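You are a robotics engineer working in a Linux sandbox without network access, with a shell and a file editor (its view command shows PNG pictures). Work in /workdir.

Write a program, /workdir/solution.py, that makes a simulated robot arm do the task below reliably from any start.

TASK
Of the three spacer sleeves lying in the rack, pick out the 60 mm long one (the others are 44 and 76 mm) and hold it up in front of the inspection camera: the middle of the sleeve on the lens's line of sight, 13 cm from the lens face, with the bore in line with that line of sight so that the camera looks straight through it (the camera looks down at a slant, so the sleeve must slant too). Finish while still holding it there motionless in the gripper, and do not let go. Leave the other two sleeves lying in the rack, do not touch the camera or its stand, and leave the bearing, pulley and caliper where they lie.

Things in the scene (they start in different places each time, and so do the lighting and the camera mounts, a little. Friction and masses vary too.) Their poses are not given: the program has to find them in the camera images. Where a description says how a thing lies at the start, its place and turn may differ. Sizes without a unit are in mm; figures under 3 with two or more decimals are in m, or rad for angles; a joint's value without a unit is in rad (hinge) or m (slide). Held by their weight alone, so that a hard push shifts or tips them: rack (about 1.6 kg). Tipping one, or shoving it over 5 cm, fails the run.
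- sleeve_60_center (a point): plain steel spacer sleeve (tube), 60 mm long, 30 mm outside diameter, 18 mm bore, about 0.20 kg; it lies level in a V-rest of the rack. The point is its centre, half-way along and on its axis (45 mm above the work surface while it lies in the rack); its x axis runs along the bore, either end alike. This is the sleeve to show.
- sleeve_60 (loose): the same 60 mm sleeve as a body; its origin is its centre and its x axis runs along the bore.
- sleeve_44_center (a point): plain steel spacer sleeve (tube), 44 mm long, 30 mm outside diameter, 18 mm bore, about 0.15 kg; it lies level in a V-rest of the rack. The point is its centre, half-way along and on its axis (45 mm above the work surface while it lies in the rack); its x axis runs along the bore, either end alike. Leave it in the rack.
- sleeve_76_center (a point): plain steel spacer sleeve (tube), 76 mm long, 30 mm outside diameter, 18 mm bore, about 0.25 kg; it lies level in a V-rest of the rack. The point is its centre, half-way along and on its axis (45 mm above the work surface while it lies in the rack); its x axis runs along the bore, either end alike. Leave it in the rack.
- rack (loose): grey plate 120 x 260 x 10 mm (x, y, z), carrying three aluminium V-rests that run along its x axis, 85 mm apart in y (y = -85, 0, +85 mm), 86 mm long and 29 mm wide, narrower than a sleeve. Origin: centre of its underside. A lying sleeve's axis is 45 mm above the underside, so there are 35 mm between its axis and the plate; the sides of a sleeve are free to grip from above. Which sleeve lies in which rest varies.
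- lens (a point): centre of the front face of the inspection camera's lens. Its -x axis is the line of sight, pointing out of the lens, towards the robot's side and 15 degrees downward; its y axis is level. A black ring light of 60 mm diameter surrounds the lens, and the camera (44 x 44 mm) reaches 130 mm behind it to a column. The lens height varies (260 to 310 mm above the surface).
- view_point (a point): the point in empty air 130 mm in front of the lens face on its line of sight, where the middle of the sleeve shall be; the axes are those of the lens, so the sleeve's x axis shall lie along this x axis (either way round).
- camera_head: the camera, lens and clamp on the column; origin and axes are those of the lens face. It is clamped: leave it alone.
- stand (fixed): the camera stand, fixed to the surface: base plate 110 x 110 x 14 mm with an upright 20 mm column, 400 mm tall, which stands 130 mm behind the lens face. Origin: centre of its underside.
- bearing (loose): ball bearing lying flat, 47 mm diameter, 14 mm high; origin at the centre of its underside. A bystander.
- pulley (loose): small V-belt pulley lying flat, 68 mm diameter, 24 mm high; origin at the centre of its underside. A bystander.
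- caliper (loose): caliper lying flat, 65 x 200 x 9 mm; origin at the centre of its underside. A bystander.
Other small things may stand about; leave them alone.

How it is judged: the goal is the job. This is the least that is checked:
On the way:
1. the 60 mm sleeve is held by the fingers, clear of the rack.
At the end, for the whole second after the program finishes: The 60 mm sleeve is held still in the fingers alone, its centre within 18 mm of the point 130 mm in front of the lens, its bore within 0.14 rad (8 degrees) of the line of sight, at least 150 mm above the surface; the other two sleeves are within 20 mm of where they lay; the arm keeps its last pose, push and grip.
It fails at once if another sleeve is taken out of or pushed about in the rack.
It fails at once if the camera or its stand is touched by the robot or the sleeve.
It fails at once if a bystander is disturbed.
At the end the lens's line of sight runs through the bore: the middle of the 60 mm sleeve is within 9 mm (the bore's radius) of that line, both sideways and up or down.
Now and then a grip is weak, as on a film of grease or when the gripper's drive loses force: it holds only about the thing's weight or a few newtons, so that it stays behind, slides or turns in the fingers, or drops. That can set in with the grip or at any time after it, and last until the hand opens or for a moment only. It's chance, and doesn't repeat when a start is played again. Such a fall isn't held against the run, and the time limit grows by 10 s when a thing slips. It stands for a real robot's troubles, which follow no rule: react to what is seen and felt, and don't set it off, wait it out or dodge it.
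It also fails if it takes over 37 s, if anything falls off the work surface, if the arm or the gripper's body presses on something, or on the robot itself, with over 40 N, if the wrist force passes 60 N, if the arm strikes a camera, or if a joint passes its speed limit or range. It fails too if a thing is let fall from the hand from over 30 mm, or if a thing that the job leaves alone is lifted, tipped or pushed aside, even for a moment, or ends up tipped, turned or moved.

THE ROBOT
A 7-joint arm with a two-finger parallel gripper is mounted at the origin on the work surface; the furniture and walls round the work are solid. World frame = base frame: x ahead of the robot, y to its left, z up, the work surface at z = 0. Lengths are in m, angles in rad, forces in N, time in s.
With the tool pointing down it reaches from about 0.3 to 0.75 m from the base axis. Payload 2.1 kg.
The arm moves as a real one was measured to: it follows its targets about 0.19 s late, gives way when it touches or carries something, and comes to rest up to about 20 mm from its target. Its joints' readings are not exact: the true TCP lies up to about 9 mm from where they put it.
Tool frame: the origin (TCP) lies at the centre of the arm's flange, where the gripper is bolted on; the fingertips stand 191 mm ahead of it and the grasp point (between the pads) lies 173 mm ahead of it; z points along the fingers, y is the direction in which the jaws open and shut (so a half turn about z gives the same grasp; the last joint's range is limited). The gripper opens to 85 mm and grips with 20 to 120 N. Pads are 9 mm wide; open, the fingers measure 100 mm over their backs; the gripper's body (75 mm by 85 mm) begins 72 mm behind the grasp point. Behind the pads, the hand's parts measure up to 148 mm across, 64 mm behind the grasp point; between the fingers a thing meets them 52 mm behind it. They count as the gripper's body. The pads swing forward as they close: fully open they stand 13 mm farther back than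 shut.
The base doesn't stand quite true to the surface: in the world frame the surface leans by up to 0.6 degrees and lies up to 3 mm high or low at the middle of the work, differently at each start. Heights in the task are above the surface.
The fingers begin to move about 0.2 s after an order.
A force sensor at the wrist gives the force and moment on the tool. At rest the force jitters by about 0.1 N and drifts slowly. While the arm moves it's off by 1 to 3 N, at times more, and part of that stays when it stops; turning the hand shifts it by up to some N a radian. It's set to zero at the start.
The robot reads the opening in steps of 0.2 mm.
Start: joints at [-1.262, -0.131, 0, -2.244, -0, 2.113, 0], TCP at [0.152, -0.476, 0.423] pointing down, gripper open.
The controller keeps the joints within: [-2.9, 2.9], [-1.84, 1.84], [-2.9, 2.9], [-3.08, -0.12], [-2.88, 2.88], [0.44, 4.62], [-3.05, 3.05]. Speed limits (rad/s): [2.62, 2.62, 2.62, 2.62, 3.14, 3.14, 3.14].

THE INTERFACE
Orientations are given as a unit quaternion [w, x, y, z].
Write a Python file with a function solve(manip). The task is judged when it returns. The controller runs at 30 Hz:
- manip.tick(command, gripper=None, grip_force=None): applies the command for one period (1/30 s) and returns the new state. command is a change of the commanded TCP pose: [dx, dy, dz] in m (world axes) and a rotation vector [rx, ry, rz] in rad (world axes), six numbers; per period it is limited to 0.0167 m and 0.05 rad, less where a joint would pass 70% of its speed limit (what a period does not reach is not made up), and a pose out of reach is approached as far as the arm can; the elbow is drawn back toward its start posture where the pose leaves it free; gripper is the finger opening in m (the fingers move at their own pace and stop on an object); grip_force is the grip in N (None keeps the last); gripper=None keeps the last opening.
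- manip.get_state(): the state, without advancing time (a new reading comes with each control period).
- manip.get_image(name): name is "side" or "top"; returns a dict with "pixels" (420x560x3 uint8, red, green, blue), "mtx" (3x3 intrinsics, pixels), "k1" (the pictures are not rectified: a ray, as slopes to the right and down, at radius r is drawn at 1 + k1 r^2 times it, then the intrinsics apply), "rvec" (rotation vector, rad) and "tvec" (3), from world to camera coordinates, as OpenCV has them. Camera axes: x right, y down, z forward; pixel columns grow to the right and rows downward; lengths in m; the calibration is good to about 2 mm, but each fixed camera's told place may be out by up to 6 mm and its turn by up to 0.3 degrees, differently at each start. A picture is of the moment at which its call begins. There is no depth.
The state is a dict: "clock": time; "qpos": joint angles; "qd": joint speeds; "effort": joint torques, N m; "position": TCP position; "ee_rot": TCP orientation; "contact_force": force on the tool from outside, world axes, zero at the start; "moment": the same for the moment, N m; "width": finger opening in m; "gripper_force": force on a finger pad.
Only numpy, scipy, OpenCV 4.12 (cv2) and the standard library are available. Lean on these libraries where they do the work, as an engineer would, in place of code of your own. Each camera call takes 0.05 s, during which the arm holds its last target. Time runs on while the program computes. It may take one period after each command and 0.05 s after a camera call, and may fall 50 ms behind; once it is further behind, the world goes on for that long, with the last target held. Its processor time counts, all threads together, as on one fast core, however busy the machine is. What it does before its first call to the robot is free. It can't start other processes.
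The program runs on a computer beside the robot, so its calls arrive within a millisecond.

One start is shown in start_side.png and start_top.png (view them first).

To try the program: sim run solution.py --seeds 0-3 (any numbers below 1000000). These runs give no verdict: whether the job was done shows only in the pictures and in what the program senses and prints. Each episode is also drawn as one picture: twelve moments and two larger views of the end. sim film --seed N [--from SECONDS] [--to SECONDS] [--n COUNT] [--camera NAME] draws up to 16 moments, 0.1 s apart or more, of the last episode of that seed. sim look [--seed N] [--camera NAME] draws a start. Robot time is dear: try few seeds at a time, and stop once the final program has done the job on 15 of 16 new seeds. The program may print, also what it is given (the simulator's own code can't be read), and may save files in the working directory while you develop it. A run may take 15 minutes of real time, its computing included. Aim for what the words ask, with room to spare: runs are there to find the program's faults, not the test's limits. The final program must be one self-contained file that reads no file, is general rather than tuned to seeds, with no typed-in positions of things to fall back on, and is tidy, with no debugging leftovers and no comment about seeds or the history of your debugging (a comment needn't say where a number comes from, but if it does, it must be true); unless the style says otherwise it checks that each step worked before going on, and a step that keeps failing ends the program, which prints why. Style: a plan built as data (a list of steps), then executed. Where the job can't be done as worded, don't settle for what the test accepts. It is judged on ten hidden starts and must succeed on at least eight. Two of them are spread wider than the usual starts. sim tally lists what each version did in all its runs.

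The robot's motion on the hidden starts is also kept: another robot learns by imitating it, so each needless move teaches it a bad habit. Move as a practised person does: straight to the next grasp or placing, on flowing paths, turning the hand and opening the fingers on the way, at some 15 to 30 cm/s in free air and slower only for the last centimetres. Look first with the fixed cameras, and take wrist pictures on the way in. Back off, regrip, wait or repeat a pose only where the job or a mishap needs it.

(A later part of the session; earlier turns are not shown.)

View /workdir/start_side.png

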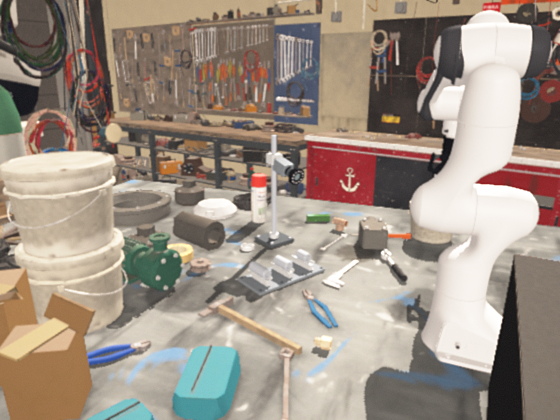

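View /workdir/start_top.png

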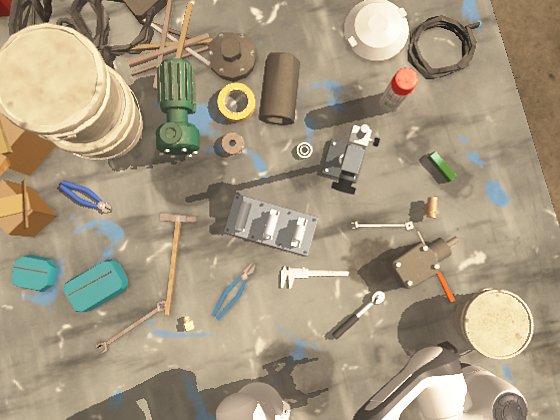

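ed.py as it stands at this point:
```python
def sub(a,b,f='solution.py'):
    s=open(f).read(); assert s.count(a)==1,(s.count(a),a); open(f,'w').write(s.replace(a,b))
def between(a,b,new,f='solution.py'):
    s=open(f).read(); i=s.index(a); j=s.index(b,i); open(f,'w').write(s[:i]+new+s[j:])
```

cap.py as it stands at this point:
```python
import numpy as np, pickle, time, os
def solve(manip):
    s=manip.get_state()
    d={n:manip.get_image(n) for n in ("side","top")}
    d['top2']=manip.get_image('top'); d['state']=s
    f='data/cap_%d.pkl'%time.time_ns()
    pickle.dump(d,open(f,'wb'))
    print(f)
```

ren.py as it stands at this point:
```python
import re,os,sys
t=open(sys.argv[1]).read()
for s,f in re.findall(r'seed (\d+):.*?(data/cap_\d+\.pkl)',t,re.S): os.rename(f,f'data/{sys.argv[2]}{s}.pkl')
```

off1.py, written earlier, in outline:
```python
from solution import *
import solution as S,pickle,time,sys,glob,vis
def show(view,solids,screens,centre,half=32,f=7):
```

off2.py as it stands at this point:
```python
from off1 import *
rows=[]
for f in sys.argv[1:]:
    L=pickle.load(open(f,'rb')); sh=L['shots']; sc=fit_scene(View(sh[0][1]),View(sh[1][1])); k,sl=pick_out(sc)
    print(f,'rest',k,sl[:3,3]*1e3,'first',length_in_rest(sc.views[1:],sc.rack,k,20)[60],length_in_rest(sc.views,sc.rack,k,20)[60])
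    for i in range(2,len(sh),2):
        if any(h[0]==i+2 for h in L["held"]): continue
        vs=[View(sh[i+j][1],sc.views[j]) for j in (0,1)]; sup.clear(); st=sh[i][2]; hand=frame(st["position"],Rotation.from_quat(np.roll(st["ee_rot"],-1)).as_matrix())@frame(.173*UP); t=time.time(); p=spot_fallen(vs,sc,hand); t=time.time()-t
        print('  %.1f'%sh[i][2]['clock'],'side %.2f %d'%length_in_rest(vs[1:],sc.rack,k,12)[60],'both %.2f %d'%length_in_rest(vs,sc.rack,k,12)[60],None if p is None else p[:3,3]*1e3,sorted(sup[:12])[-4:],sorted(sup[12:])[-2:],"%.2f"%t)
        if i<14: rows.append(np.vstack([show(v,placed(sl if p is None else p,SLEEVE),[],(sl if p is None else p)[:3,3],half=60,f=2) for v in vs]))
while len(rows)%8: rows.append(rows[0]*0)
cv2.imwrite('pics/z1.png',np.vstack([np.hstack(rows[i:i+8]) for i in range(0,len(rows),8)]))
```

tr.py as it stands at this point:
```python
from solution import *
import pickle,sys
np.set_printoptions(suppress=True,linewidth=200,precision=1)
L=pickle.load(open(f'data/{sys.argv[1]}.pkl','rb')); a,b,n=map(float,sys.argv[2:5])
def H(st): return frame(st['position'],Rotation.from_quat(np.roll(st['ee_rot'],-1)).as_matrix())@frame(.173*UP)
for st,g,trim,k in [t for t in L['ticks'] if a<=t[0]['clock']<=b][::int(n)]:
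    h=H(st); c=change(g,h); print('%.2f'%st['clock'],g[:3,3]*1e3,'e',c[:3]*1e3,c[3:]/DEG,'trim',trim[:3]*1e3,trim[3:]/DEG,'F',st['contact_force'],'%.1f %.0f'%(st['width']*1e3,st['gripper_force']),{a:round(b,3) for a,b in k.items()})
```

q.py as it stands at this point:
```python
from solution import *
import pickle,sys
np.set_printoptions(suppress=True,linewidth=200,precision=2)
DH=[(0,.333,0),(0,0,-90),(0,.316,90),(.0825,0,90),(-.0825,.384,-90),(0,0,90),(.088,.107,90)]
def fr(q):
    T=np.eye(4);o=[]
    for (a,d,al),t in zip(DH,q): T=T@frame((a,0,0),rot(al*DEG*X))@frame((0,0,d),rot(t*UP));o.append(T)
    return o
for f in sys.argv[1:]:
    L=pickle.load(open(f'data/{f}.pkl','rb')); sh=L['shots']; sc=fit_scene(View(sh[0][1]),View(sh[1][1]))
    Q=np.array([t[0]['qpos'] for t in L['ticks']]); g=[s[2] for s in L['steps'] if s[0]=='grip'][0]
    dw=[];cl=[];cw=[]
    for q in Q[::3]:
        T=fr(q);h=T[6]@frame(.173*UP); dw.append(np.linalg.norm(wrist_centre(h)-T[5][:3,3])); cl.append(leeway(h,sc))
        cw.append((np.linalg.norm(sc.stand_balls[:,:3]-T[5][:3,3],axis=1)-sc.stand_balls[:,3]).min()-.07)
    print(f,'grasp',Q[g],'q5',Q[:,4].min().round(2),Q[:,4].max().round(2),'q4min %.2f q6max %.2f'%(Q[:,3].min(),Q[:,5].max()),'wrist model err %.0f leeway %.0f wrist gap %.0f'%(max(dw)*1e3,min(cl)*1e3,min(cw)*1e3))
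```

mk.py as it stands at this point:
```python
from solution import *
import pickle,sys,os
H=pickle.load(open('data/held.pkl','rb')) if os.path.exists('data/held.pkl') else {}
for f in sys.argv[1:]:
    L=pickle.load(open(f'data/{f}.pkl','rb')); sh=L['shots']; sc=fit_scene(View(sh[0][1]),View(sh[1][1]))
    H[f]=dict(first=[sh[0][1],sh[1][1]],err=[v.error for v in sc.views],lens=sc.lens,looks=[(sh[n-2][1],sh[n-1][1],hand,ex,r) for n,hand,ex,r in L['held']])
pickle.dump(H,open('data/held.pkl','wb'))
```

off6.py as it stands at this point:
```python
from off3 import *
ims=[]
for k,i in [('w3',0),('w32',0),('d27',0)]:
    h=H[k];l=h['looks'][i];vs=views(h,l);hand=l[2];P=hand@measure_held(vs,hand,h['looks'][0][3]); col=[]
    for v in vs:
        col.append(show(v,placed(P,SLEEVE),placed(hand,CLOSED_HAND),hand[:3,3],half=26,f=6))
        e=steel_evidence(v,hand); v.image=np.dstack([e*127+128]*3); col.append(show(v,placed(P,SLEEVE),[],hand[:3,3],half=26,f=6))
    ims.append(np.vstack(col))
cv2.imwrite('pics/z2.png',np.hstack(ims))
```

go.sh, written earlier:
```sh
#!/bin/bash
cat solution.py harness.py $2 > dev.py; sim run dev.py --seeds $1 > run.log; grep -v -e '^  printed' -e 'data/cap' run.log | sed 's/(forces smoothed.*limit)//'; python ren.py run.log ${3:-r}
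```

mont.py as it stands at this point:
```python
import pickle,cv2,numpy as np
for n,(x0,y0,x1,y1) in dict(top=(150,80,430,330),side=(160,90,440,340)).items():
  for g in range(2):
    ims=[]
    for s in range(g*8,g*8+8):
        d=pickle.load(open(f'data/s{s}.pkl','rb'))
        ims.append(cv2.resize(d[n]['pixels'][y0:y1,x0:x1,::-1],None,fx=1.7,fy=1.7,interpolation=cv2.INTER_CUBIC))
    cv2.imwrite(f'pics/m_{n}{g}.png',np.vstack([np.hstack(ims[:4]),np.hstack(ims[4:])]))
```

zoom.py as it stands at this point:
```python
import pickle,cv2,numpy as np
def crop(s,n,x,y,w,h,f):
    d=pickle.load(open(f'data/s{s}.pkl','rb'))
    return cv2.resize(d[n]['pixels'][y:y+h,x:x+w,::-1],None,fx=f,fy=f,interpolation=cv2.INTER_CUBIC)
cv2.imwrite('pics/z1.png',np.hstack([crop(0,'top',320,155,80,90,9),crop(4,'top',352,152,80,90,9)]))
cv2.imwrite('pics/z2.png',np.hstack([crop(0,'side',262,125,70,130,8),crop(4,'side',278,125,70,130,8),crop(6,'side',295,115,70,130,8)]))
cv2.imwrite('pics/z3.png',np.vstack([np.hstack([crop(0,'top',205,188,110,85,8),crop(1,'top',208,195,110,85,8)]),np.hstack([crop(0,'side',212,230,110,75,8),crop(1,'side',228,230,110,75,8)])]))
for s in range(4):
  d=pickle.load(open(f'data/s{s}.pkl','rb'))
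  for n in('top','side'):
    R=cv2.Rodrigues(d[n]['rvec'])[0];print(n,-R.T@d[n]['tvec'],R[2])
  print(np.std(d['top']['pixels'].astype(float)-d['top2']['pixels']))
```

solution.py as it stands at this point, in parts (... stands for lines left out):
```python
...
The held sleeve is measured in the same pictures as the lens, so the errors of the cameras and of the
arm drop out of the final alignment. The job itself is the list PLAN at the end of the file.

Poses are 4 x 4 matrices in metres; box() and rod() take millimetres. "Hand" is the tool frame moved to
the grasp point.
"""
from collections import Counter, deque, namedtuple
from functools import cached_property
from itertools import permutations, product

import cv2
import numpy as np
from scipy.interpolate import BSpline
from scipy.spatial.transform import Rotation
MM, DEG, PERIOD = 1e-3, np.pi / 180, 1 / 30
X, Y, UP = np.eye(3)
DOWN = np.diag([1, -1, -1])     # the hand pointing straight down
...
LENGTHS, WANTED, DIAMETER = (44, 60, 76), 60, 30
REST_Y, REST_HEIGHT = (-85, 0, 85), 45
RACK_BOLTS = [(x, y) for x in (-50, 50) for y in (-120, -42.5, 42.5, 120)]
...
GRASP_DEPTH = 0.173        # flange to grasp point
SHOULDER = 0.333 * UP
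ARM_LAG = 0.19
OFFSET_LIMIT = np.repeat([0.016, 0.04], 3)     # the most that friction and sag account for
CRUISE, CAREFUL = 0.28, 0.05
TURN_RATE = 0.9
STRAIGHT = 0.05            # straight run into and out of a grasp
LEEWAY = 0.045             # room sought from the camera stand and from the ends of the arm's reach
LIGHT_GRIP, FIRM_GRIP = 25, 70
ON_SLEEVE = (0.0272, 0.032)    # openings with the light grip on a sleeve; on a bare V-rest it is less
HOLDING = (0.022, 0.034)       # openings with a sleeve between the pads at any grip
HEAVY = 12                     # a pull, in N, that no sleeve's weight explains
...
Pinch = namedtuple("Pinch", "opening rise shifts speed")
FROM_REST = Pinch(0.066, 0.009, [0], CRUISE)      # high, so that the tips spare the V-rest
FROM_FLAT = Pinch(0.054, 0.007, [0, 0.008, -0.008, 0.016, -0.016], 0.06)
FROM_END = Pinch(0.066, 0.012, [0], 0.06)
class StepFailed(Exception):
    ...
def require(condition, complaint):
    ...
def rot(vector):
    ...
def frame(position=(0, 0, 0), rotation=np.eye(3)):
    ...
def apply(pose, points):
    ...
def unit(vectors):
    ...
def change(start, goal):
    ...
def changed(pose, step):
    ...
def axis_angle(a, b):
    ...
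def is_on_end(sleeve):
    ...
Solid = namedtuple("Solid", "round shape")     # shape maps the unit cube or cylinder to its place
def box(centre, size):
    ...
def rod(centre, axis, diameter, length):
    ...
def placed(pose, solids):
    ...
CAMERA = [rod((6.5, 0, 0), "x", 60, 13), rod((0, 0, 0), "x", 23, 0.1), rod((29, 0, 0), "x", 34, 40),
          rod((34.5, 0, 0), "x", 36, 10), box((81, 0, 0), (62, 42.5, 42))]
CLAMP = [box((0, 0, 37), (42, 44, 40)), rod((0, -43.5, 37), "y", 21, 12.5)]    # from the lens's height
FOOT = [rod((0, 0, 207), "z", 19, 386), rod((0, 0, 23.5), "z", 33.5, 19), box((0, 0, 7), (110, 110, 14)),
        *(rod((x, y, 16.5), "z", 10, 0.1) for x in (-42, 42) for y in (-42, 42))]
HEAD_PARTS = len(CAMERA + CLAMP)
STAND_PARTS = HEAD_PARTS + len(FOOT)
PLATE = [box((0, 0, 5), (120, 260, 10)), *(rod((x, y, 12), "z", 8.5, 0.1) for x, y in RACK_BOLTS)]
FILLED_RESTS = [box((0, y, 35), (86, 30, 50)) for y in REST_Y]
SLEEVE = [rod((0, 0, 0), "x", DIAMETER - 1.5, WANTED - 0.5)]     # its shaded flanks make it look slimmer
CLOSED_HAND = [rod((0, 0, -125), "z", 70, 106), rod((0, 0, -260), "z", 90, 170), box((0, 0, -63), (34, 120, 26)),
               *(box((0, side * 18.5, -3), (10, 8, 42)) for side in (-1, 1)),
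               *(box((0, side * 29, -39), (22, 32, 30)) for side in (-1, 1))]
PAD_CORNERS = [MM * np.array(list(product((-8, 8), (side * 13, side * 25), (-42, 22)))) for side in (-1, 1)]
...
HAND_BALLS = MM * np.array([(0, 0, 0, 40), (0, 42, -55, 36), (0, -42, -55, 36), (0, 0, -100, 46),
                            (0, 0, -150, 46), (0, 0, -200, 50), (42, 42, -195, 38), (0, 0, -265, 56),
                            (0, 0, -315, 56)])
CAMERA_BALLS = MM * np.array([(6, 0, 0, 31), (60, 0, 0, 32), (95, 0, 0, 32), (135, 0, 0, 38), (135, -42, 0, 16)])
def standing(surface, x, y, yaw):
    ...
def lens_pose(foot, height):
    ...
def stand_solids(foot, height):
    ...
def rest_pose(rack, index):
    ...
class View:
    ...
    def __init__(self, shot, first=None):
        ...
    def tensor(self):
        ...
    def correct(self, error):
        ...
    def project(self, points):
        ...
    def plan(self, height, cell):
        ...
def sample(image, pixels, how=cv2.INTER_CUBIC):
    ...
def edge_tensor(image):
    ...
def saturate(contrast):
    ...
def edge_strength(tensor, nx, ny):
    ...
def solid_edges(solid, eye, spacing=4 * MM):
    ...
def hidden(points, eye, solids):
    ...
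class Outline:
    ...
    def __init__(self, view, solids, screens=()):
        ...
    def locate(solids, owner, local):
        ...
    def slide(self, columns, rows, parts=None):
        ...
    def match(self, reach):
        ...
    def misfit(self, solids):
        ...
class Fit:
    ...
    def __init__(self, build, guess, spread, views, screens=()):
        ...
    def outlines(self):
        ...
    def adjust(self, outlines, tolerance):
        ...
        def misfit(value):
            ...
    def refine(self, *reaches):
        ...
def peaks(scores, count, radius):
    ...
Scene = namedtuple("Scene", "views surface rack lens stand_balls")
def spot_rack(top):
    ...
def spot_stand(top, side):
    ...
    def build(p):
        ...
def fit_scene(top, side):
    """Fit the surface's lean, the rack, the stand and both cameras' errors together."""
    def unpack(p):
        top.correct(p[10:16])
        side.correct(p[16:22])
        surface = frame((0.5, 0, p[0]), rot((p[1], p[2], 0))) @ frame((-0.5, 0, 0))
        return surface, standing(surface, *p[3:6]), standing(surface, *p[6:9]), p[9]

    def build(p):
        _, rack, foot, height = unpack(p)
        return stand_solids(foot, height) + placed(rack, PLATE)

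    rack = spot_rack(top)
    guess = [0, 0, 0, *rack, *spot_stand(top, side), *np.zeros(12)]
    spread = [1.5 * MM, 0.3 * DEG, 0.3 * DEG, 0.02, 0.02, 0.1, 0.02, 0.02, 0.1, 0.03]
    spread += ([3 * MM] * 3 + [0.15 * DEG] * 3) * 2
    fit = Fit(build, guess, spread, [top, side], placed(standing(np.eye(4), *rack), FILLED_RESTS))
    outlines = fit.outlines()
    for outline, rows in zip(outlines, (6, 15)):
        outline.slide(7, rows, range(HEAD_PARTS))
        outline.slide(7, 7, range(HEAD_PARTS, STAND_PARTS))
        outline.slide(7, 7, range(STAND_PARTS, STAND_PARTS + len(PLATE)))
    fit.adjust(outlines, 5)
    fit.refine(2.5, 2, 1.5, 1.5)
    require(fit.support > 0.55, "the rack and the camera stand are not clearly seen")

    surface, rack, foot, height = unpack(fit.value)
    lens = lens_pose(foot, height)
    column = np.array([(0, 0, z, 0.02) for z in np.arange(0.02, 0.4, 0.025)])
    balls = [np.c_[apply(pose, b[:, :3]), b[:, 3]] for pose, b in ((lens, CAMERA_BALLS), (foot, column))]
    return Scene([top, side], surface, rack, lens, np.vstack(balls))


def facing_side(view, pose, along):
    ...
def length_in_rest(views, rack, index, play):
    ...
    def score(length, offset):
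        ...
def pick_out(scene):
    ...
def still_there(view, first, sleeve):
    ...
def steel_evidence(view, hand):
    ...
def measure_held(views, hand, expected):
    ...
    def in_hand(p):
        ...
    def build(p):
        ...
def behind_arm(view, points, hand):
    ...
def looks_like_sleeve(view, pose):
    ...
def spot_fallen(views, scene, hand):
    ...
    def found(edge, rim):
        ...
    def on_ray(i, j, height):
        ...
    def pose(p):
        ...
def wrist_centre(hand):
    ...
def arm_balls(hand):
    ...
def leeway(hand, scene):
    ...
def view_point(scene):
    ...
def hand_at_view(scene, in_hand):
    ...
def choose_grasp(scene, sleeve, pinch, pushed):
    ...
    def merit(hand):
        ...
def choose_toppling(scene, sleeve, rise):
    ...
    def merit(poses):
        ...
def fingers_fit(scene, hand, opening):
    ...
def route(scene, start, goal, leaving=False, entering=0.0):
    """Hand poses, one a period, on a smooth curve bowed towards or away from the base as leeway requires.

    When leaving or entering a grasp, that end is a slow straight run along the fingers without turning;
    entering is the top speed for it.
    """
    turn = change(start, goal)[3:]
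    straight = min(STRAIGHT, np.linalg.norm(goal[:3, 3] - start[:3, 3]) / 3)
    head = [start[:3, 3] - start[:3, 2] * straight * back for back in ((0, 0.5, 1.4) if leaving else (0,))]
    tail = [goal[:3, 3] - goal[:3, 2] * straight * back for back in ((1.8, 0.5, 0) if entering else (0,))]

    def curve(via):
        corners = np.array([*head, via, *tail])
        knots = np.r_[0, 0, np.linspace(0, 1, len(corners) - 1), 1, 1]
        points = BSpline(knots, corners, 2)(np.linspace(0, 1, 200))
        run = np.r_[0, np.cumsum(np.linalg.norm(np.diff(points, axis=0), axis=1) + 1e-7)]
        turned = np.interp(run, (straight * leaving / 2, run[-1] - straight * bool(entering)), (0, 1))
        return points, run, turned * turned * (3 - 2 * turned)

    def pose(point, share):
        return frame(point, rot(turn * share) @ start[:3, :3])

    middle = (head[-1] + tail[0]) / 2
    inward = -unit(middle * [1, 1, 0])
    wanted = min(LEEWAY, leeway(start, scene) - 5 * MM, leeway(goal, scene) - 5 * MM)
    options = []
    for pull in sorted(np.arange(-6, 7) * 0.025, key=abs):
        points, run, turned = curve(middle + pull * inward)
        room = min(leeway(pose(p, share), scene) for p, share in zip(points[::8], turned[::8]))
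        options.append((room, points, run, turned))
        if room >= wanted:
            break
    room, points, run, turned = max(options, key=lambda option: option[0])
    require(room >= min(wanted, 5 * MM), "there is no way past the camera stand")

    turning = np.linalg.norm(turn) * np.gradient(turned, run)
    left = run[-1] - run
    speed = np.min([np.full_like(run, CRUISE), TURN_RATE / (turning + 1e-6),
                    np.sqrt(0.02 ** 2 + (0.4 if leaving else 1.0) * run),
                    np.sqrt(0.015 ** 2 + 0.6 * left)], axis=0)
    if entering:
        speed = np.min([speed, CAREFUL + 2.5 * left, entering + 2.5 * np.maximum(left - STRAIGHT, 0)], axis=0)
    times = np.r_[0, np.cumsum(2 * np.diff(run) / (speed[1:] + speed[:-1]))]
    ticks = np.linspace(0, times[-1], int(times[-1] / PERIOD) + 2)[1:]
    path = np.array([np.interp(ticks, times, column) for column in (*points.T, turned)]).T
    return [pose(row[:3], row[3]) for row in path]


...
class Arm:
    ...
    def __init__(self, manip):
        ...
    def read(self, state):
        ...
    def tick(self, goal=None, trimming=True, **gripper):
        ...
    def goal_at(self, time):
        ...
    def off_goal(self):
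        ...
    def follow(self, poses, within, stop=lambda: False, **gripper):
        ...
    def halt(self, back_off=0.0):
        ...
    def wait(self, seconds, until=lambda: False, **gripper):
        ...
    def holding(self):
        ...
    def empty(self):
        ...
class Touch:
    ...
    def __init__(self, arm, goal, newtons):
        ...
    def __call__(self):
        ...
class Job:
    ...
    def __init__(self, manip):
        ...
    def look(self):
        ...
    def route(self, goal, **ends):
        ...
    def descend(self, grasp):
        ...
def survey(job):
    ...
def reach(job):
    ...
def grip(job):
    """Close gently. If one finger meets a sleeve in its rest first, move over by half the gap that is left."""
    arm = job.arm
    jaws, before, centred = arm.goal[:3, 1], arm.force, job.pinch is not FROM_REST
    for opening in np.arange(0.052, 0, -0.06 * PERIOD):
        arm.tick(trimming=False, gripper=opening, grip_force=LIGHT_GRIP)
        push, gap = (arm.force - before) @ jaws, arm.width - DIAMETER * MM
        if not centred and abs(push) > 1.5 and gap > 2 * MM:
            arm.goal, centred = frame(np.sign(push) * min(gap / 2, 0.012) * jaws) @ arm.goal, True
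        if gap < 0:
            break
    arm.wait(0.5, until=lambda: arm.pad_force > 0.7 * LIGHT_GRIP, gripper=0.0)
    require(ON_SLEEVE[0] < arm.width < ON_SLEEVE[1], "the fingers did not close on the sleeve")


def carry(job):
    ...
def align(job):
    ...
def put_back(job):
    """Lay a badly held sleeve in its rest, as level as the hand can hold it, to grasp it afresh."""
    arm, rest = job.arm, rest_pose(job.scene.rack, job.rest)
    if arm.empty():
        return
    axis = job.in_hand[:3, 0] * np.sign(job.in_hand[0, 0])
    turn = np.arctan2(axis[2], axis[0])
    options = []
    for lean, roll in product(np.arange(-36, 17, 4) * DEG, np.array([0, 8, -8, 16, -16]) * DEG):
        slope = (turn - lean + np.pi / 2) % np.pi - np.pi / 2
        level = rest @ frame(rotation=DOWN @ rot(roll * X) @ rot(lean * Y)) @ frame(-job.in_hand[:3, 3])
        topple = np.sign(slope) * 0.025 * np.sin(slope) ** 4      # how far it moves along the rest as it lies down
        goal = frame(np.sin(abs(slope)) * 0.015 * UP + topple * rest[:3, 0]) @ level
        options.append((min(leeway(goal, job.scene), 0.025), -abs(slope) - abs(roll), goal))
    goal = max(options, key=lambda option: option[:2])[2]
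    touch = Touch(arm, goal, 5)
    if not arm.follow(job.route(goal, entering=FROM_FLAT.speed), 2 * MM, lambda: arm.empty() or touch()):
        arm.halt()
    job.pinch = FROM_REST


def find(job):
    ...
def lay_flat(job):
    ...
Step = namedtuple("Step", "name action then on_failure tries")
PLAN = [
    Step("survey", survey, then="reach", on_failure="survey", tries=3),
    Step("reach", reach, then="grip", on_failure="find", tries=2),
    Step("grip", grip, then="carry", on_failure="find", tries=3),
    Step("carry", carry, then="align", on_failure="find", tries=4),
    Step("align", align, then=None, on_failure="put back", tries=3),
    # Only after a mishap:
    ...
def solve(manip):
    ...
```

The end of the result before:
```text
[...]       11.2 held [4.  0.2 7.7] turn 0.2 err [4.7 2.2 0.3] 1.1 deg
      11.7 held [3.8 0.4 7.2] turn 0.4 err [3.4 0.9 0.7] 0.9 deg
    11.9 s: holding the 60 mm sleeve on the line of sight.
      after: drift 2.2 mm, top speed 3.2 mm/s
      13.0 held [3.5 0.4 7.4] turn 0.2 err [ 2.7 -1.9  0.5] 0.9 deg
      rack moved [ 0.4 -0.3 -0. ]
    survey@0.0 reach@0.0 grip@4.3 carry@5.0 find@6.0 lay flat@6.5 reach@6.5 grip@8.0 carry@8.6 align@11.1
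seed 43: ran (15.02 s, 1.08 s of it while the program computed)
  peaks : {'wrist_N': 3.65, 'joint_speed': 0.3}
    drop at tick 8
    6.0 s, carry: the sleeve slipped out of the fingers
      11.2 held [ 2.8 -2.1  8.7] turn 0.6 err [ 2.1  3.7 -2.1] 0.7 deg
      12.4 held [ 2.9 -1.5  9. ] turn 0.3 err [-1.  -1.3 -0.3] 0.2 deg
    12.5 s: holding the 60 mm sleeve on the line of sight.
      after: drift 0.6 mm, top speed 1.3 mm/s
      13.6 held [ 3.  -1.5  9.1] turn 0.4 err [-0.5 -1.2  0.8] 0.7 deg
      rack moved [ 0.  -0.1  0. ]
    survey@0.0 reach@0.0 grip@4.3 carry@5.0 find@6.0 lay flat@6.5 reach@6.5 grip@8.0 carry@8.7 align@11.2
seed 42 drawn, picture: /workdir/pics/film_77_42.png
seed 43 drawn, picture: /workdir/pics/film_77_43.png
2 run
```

```bash
cd /workdir; export OMP_NUM_THREADS=1; python - <<'E'
from ed import *
between('        options.append((min(leeway(goal, job.scene), 0.025)','    job.pinch = FROM_REST\n\n\ndef find','''        options.append((min(leeway(goal, job.scene), 0.035), -abs(slope) - 3 * abs(roll), goal))
    for _, _, goal in sorted(options, key=lambda option: option[:2], reverse=True):
        with suppress(StepFailed):
            poses = job.route(goal, entering=FROM_FLAT.speed)
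            break
    else:
        raise StepFailed("there is no way back to the rest")
    touch = Touch(arm, goal, 5)
    if not arm.follow(poses, 2 * MM, lambda: arm.empty() or touch()):
        arm.halt()
''')
sub("from functools","from contextlib import suppress\nfrom functools")
sub("require(room >= min(wanted, 5 * MM),","require(room >= min(wanted, 0.02),")
sub("abs(push) > 1.5 and","abs(push) > 1.0 and")
sub('''    require(ON_SLEEVE[0]''','''    arm.goal = frame(change(arm.goal, arm.hand)[:3] @ jaws * jaws) @ arm.goal      # stay where the sleeve has led it
    require(ON_SLEEVE[0]''')
sub("fit.support > 0.55","fit.support > 0.45")
E
./go.sh 32 i2.py w; ./go.sh 12,37 "" r; sim run cap.py --seeds 100-123 > cap.log; python ren.py cap.log s; cat > off10.py <<'E'
from off1 import *
from multiprocessing import Pool
def work(s):
    d=pickle.load(open(f'data/s{s}.pkl','rb')); sup.clear()
    sc=fit_scene(View(d['top']),View(d['side'])); k,sl=pick_out(sc)
    rests=[length_in_rest(sc.views,sc.rack,i,8) for i in range(3)]
    scores=sorted(max(sum(r[l][0] for r,l in zip(rests,o)) for o in permutations(LENGTHS) if o[i]==60) for i in range(3))
    start=frame(d['state']['position'],Rotation.from_quat(np.roll(d['state']['ee_rot'],-1)).as_matrix())@frame(.173*UP); t=[]
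    for kk in range(3):
        p=rest_pose(sc.rack,kk)
        try:
            g=choose_grasp(sc,p,FROM_REST,np.zeros(3)); r=route(sc,start,g,False,CRUISE)+route(sc,g,hand_at_view(sc,np.linalg.inv(g)@p),True); t.append('%.0f(%.0f)'%(1e3*min(leeway(x,sc) for x in r),g[2,1]/DEG))
        except StepFailed as e: t.append(str(e))
    a=show(sc.views[0],placed(sl,SLEEVE),[],sc.rack[:3,3],half=52,f=3); b=show(sc.views[1],placed(sc.lens,CAMERA),[],sc.lens[:3,3],half=26,f=6)
    return (s,sup[-1],'margin %.2f'%(scores[2]-scores[1]),k,t,view_point(sc)[:3,3]*1e3),np.vstack([a,b[70:240]])
R=Pool(4).map(work,range(100,124))
for r in R: print(*r[0])
cv2.imwrite('pics/z1.png',np.vstack([np.hstack([r[1] for r in R[i:i+6]]) for i in range(0,24,6)]))
E
python off10.py
```

View /workdir/pics/z1.png

```text
seed 32: ran (27.81 s, 4.51 s of it while the program computed)
  peaks : {'wrist_N': 6.14, 'joint_speed': 0.59}
    drop at tick 30
      8.2 held [-12.   -8.4  21.1] turn 79.1 err [-11.3   9.  -17.4] 79.0 deg
    8.4 s, align: the sleeve has slid or turned too far in the fingers
    18.4 s, find: the sleeve is not to be seen anywhere within reach
    24.5 s, find: the sleeve is not to be seen anywhere within reach
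    Stopped: 'find' keeps failing.
      after: drift 4.7 mm, top speed 13.6 mm/s
      rack moved [ 0.  0. -0.]
    survey@0.0 reach@0.0 grip@4.5 carry@5.2 align@8.2 put back@8.4 find@11.4 find@18.4
seed 32 drawn, picture: /workdir/pics/film_78_32.png
1 run
seed 12: ran (12.14 s, 0.57 s of it while the program computed)
  peaks : {'wrist_N': 5.0, 'joint_speed': 0.41}
      8.2 held [-1.2 -7.8  5.4] turn 0.5 err [-1.8  9.5  0.8] 0.3 deg
      9.5 held [-0.9 -7.3  5.1] turn 0.3 err [-1.5 -1.   1.1] 0.4 deg
    9.7 s: holding the 60 mm sleeve on the line of sight.
      after: drift 0.4 mm, top speed 2.3 mm/s
      10.7 held [-1.2 -7.3  5.1] turn 0.5 err [-0.9 -0.9  0.3] 0.8 deg
      rack moved [ 0.2  0.2 -0.1]
    survey@0.0 reach@0.0 grip@4.7 carry@5.3 align@8.1
seed 37: ran (11.21 s, 0.81 s of it while the program computed)
  peaks : {'wrist_N': 7.2, 'joint_speed': 0.25}
      7.2 held [-1.3 -5.4  8.6] turn 1.1 err [ 0.   6.4 -2.4] 1.5 deg
      8.5 held [-0.8 -5.5  7.4] turn 0.8 err [-1.4  1.1  3.2] 1.0 deg
    8.7 s: holding the 60 mm sleeve on the line of sight.
      after: drift 0.9 mm, top speed 2.6 mm/s
      9.7 held [-1.  -5.4  7.8] turn 0.3 err [-1.3 -0.3  1.5] 1.1 deg
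      rack moved [ 0.  -0.   0.1]
    survey@0.0 reach@0.0 grip@4.0 carry@4.7 align@7.2
seed 12 drawn, picture: /workdir/pics/film_80_12.png
seed 37 drawn, picture: /workdir/pics/film_80_37.png
2 run
100 0.79 margin 0.81 0 ['67(0)', '67(-4)', '67(-4)'] [ 460.  -196.9  276.3]
101 0.8 margin 0.51 1 ['53(0)', '67(0)', '67(-4)'] [ 448.3 -179.1  245. ]
102 0.79 margin 0.90 2 ['67(0)', '67(-4)', '67(-4)'] [ 460.9 -191.   256.5]
103 0.76 margin 0.77 1 ['67(0)', '67(0)', '67(0)'] [ 420.7 -271.3  267.2]
104 0.82 margin 0.84 2 ['67(-4)', '67(-4)', '67(-4)'] [ 453.6 -178.6  239.5]
105 0.75 margin 0.57 0 ['67(0)', '67(-4)', '67(-4)'] [ 486.9 -175.   257.1]
106 0.72 margin 0.74 2 ['56(4)', '67(0)', '67(0)'] [ 451.8 -215.5  239.7]
107 0.81 margin 0.42 1 ['66(4)', '67(0)', '67(0)'] [ 397.  -296.1  275.4]
108 0.8 margin 0.51 1 ['45(4)', '60(0)', '56(0)'] [ 373.4 -232.6  230.4]
109 0.83 margin 0.49 1 ['65(0)', '67(0)', '67(0)'] [ 380.1 -325.   234.2]
110 0.67 margin 0.35 2 ['52(4)', '67(4)', '67(0)'] [ 465.3 -164.2  270.2]
111 0.63 margin 0.60 1 ['40(4)', '51(4)', '66(0)'] [ 438.  -276.   255.5]
112 0.78 margin 0.40 2 ['41(4)', '45(0)', '67(0)'] [ 439.3 -162.2  237.7]
113 0.8 margin 0.57 0 ['60(0)', '67(0)', '67(0)'] [ 393.5 -318.5  236.3]
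114 0.78 margin 0.60 0 ['47(16)', '67(4)', '67(0)'] [ 382.3 -281.1  249. ]
115 0.76 margin 0.47 1 ['50(4)', '67(0)', '67(0)'] [484.2 -93.  246.1]
116 0.76 margin 0.68 1 ['67(4)', '67(0)', '46(0)'] [ 395.2 -294.4  237.1]
117 0.69 margin 0.52 1 ['67(0)', '67(-4)', '66(-4)'] [ 406.4 -251.4  230. ]
118 0.75 margin 0.95 0 ['67(0)', '67(0)', '57(-4)'] [ 485.6 -168.9  268.4]
119 0.78 margin 0.66 1 ['65(0)', '66(0)', '67(-4)'] [ 430.5 -292.7  228.3]
120 0.85 margin 0.67 2 ['55(0)', '52(0)', '67(0)'] [ 496.7 -157.9  235.2]
121 0.72 margin 0.75 1 ['44(4)', '67(4)', '67(0)'] [ 447.  -180.8  242.9]
122 0.75 margin 0.63 1 ['67(0)', '67(-4)', '67(-4)'] [ 422.1 -277.6  245.3]
123 0.79 margin 0.79 2 ['67(0)', '67(-4)', '67(-4)'] [ 388.7 -327.1  250.3]
```

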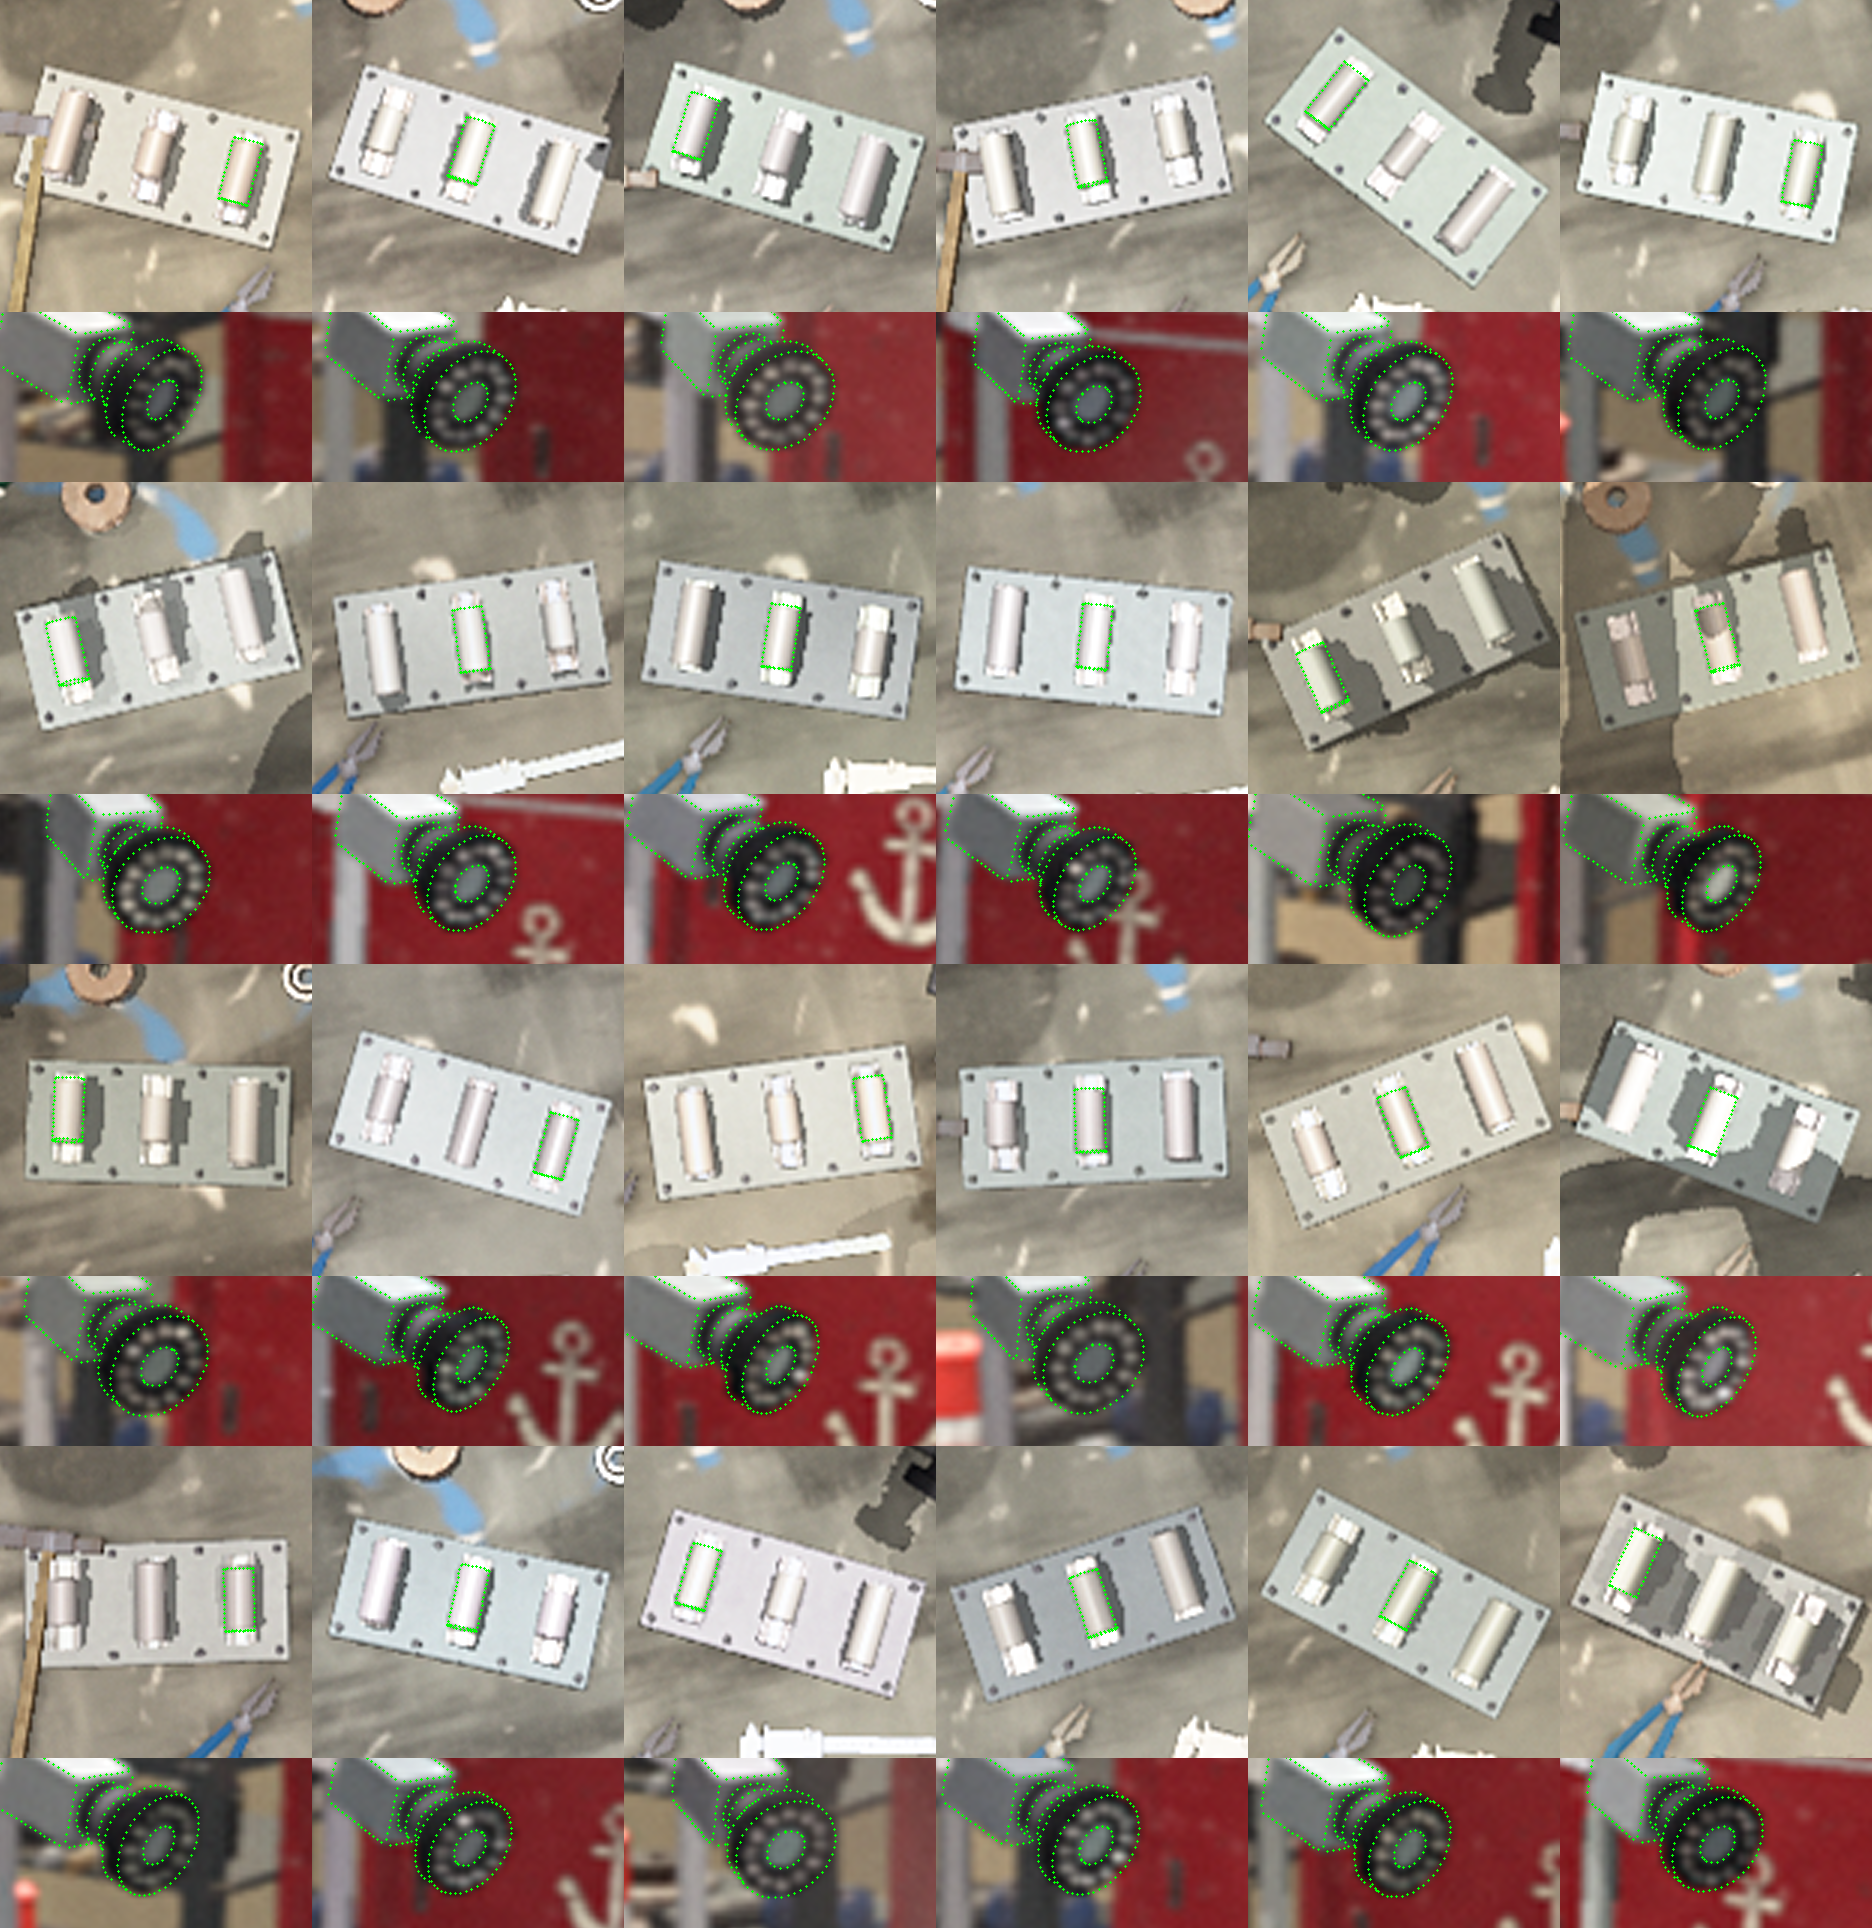

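```bash
cd /workdir; export OMP_NUM_THREADS=1; python off2.py data/w32.pkl | cut -c1-130; python tr.py w32 10.8 11.6 3 | cut -c1-150;  ./go.sh 110,111,114,115; python q.py r114 r111; python mk.py r110 r111 r114 r115; sed -i "s/for k,i in \[.*\]:/for k,i in [('r110',-1),('r111',-1),('r114',-1),('r115',-1)]:/" off6.py; python off6.py
```

View /workdir/pics/z1.png

View /workdir/pics/z2.png

```text
data/w32.pkl rest 2 [586.6 171.1  45. ] first (np.float64(0.7237033955439256), 0) (np.float64(0.7261381731584875), 1)
  12.5 side 0.05 -3 both 0.00 -12 None [0.14, 0.14, 0.22, 0.37] [0.19, 0.2] 1.62
  15.4 side 0.14 1 both 0.08 6 None [0.25, 0.27, 0.27, 0.39] [0.26, 0.27] 1.54
  18.4 side 0.10 2 both 0.10 5 None [0.24, 0.27, 0.29, 0.37] [0.19, 0.27] 1.49
  19.5 side 0.09 2 both 0.10 6 None [0.24, 0.25, 0.32, 0.39] [0.27, 0.32] 1.66
  21.7 side 0.12 -1 both 0.09 6 None [0.24, 0.24, 0.24, 0.44] [0.22, 0.29] 1.65
  24.4 side 0.11 1 both 0.08 6 None [0.41, 0.41, 0.44, 0.46] [0.22, 0.32] 1.48
  26.4 side 0.12 1 both 0.12 6 None [0.42, 0.44, 0.44, 0.49] [0.24, 0.32] 1.83
10.80 [607.7 166.2 115.3] e [19.6  5.  16.6] [ 0.7 -2.6 -1. ] trim [ 8.8 -1.2 14.6] [-0.  -0.2  0.6] F [5.3 1.5 0.3] 27.2 70 {}
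10.90 [605.3 165.8 109.9] e [23.5  2.7 26.9] [ 0.7 -2.7 -0.9] trim [ 1.  -1.3  4.9] [-0.2  0.8  0.8] F [ 3.9  0.6 -0.1] 27.2 70 {}
11.00 [603.  165.4 104.4] e [17.7  0.2 23.6] [ 0.2 -1.5 -0.7] trim [-2.8 -0.7 -0. ] [-0.2  1.   0.9] F [ 3.1  1.4 -1. ] 27.2 70 {}
11.10 [600.6 165.   99. ] e [ 8.8 -1.  14.3] [-0.4  0.1 -0.4] trim [-2.2  0.2 -0.2] [-0.   0.6  0.9] F [ 3.9  1.8 -3. ] 27.2 70 {}
11.20 [598.2 164.6  93.6] e [ 4.2 -0.4  5.3] [-0.7  0.7 -0.1] trim [-0.8  0.6  2.6] [0.3 0.2 0.9] F [ 3.   1.2 -4.1] 27.2 70 {}
11.30 [595.9 164.1  88.1] e [3.7 0.6 0.9] [-0.8  0.6  0.1] trim [-0.1  0.4  5.9] [ 0.5 -0.   0.7] F [ 2.6  0.9 -3.5] 27.2 70 {}
11.40 [599.3 164.9  86.9] e [-0.1 -0.2 -0.2] [ 0.1 -0.1 -0. ] trim [0. 0. 0.] [0. 0. 0.] F [ 2.   1.1 -0.3] 27.2 71 {'gripper': 0.066}
11.50 [599.3 164.9  86.9] e [-0.  -2.  -0.2] [-0.1 -0.2 -0.1] trim [0. 0. 0.] [0. 0. 0.] F [ 3.1  1.  -1.1] 27.2 70 {'gripper': 0.066}
11.60 [599.3 164.9  86.9] e [-0.  -3.8 -0.8] [-0.5 -0.2 -0.2] trim [0. 0. 0.] [0. 0. 0.] F [ 3.1  0.9 -0.8] 30.7 0 {'gripper': 0.066}
seed 110: ran (11.06 s, 0.79 s of it while the program computed)
  peaks : {'wrist_N': 2.71, 'joint_speed': 0.26}
      7.8 held [2.9 2.1 8.2] turn 0.2 err [ 2.6 -0.1 -1.8] 0.7 deg
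      8.3 held [3.1 2.2 8.3] turn 0.9 err [ 2.6 -0.9 -1.6] 1.1 deg
    8.5 s: holding the 60 mm sleeve on the line of sight.
      after: drift 1.4 mm, top speed 2.2 mm/s
      9.6 held [3.3 1.9 7.6] turn 0.3 err [ 2.5 -2.4 -0.7] 0.8 deg
      rack moved [-0.   0.1  0.1]
    survey@0.0 reach@0.0 grip@4.4 carry@5.1 align@7.8
seed 111: ran (9.97 s, 0.73 s of it while the program computed)
  peaks : {'wrist_N': 5.88, 'joint_speed': 0.23}
      7.3 held [2.1 1.8 7.2] turn 0.2 err [ 1.7 -1.6 -0.9] 0.4 deg
    7.4 s: holding the 60 mm sleeve on the line of sight.
      after: drift 0.2 mm, top speed 1.4 mm/s
      8.5 held [2.4 1.8 7. ] turn 0.7 err [ 1.4 -1.1  0.1] 0.6 deg
      rack moved [ 0.4 -0.2 -0.2]
    survey@0.0 reach@0.0 grip@4.1 carry@4.7 align@7.2
seed 114: ran (11.1 s, 0.77 s of it while the program computed)
  peaks : {'wrist_N': 6.65, 'joint_speed': 0.45}
      7.3 held [-1.4 -1.6  3. ] turn 0.6 err [-4.7  2.   3.2] 0.7 deg
      8.4 held [-1.  -1.5  3.2] turn 0.7 err [ 0.2 -0.2 -0.6] 0.5 deg
    8.6 s: holding the 60 mm sleeve on the line of sight.
      after: drift 0.8 mm, top speed 1.9 mm/s
      9.6 held [-0.9 -1.3  3.7] turn 0.6 err [ 0.9 -0.7 -0.3] 0.3 deg
      rack moved [-1.2  0.1 -0.6]
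    survey@0.0 reach@0.0 grip@4.2 carry@4.9 align@7.3
seed 115: ran (9.9 s, 0.67 s of it while the program computed)
  peaks : {'wrist_N': 2.75, 'joint_speed': 0.3}
      7.2 held [-0.7  2.1  7. ] turn 0.8 err [-1.1  0.1 -0.4] 1.2 deg
    7.4 s: holding the 60 mm sleeve on the line of sight.
      after: drift 0.2 mm, top speed 1.2 mm/s
      8.5 held [-0.3  2.2  6.5] turn 0.8 err [-1.4 -0.6 -0. ] 1.9 deg
      rack moved [-0.2 -0.1 -0.1]
    survey@0.0 reach@0.0 grip@4.3 carry@5.0 align@7.2
seed 110 drawn, picture: /workdir/pics/film_108_110.png
seed 111 drawn, picture: /workdir/pics/film_108_111.png
seed 114 drawn, picture: /workdir/pics/film_108_114.png
seed 115 drawn, picture: /workdir/pics/film_108_115.png
4 run
r114 grasp [-0.57  0.23  0.05 -2.5  -0.91  3.01  0.19] q5 -0.91 0.14 q4min -2.74 q6max 3.01 wrist model err 60 leeway 43 wrist gap 118
r111 grasp [-0.34  0.41  0.16 -2.17 -0.14  2.77 -0.3 ] q5 -0.14 0.2 q4min -2.61 q6max 2.78 wrist model err 13 leeway 47 wrist gap 143
```

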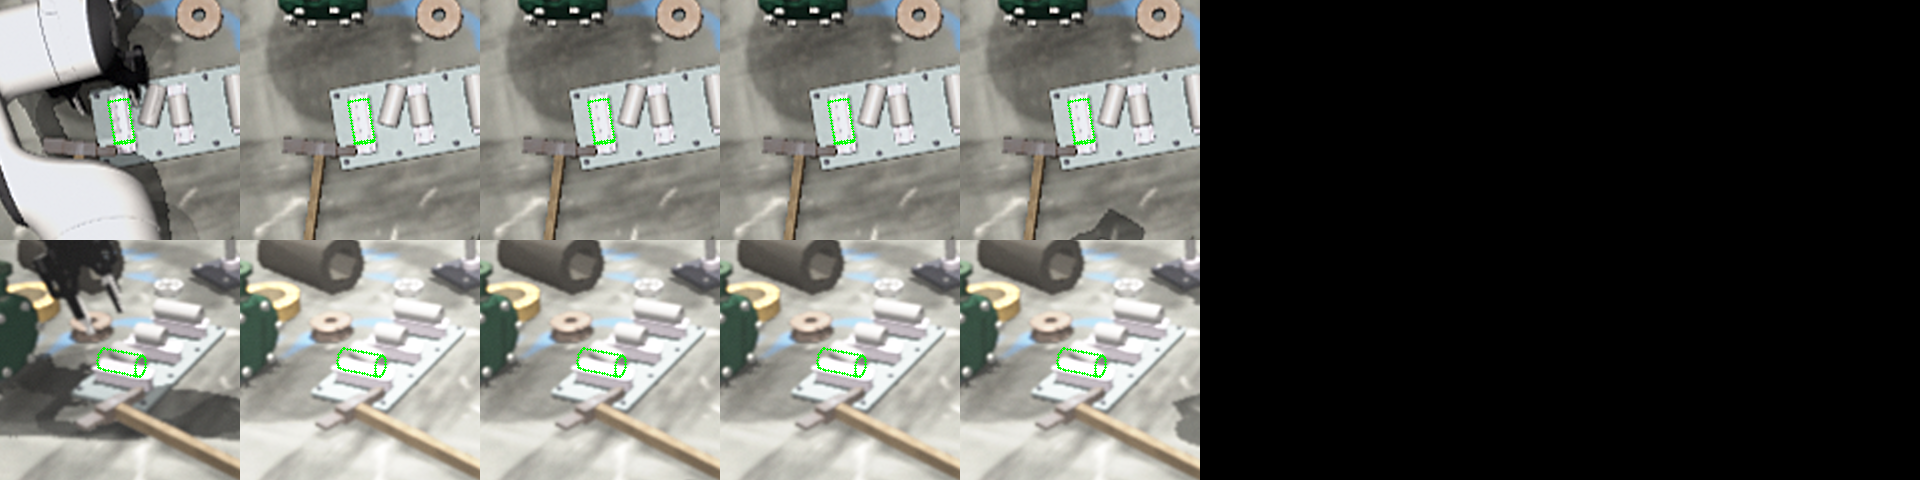

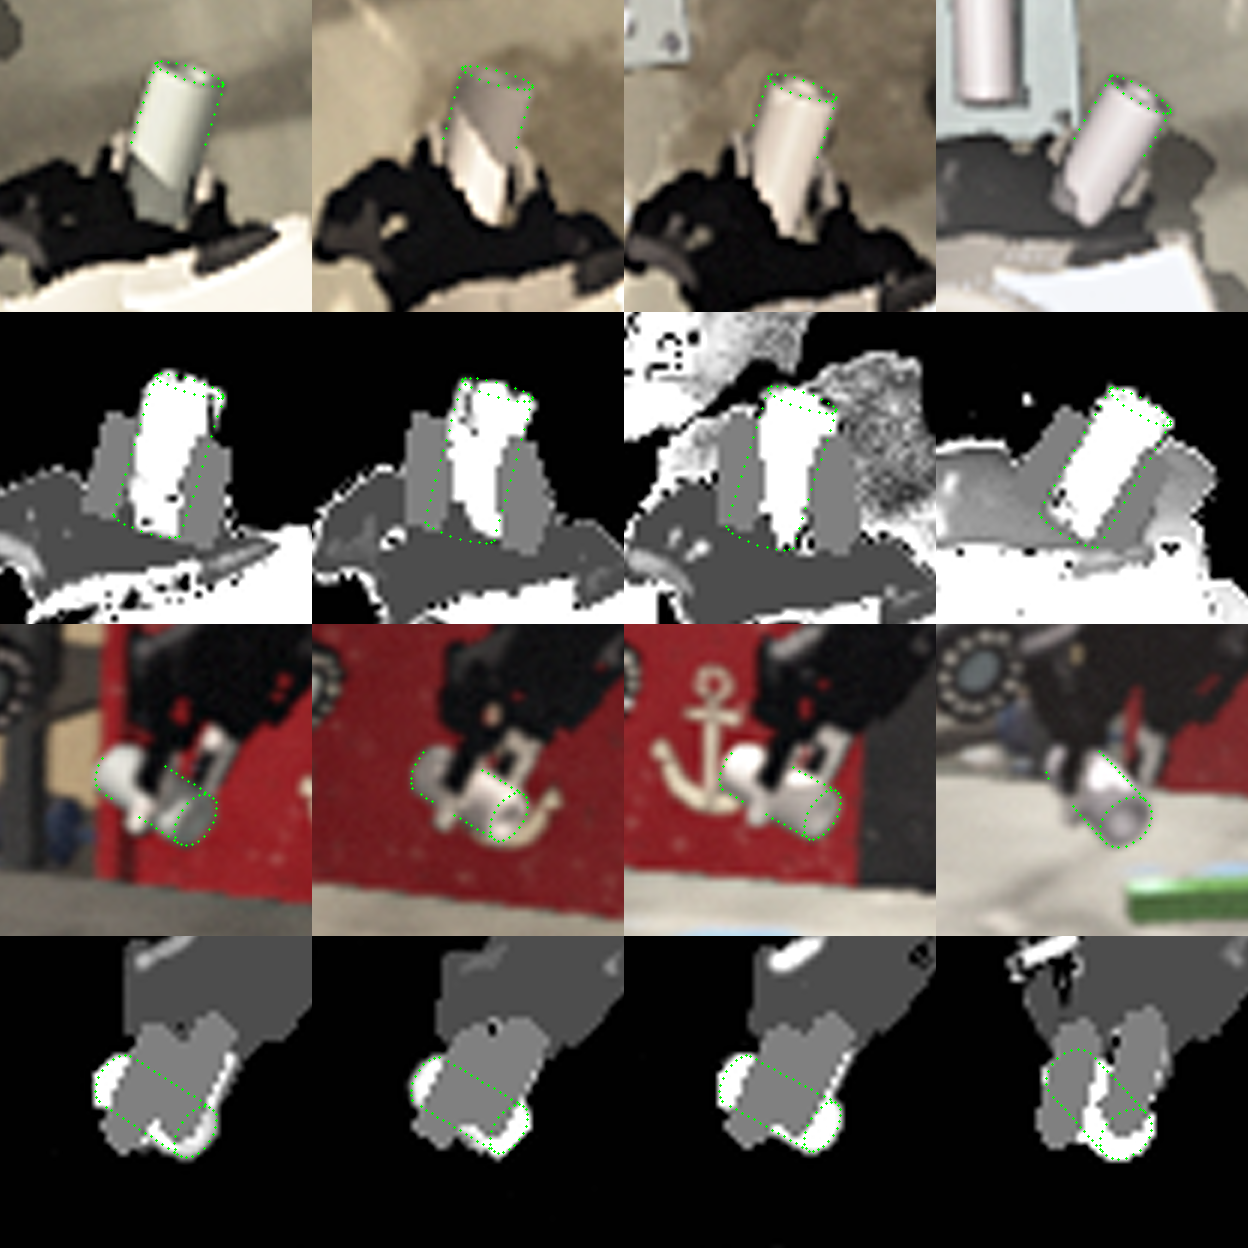

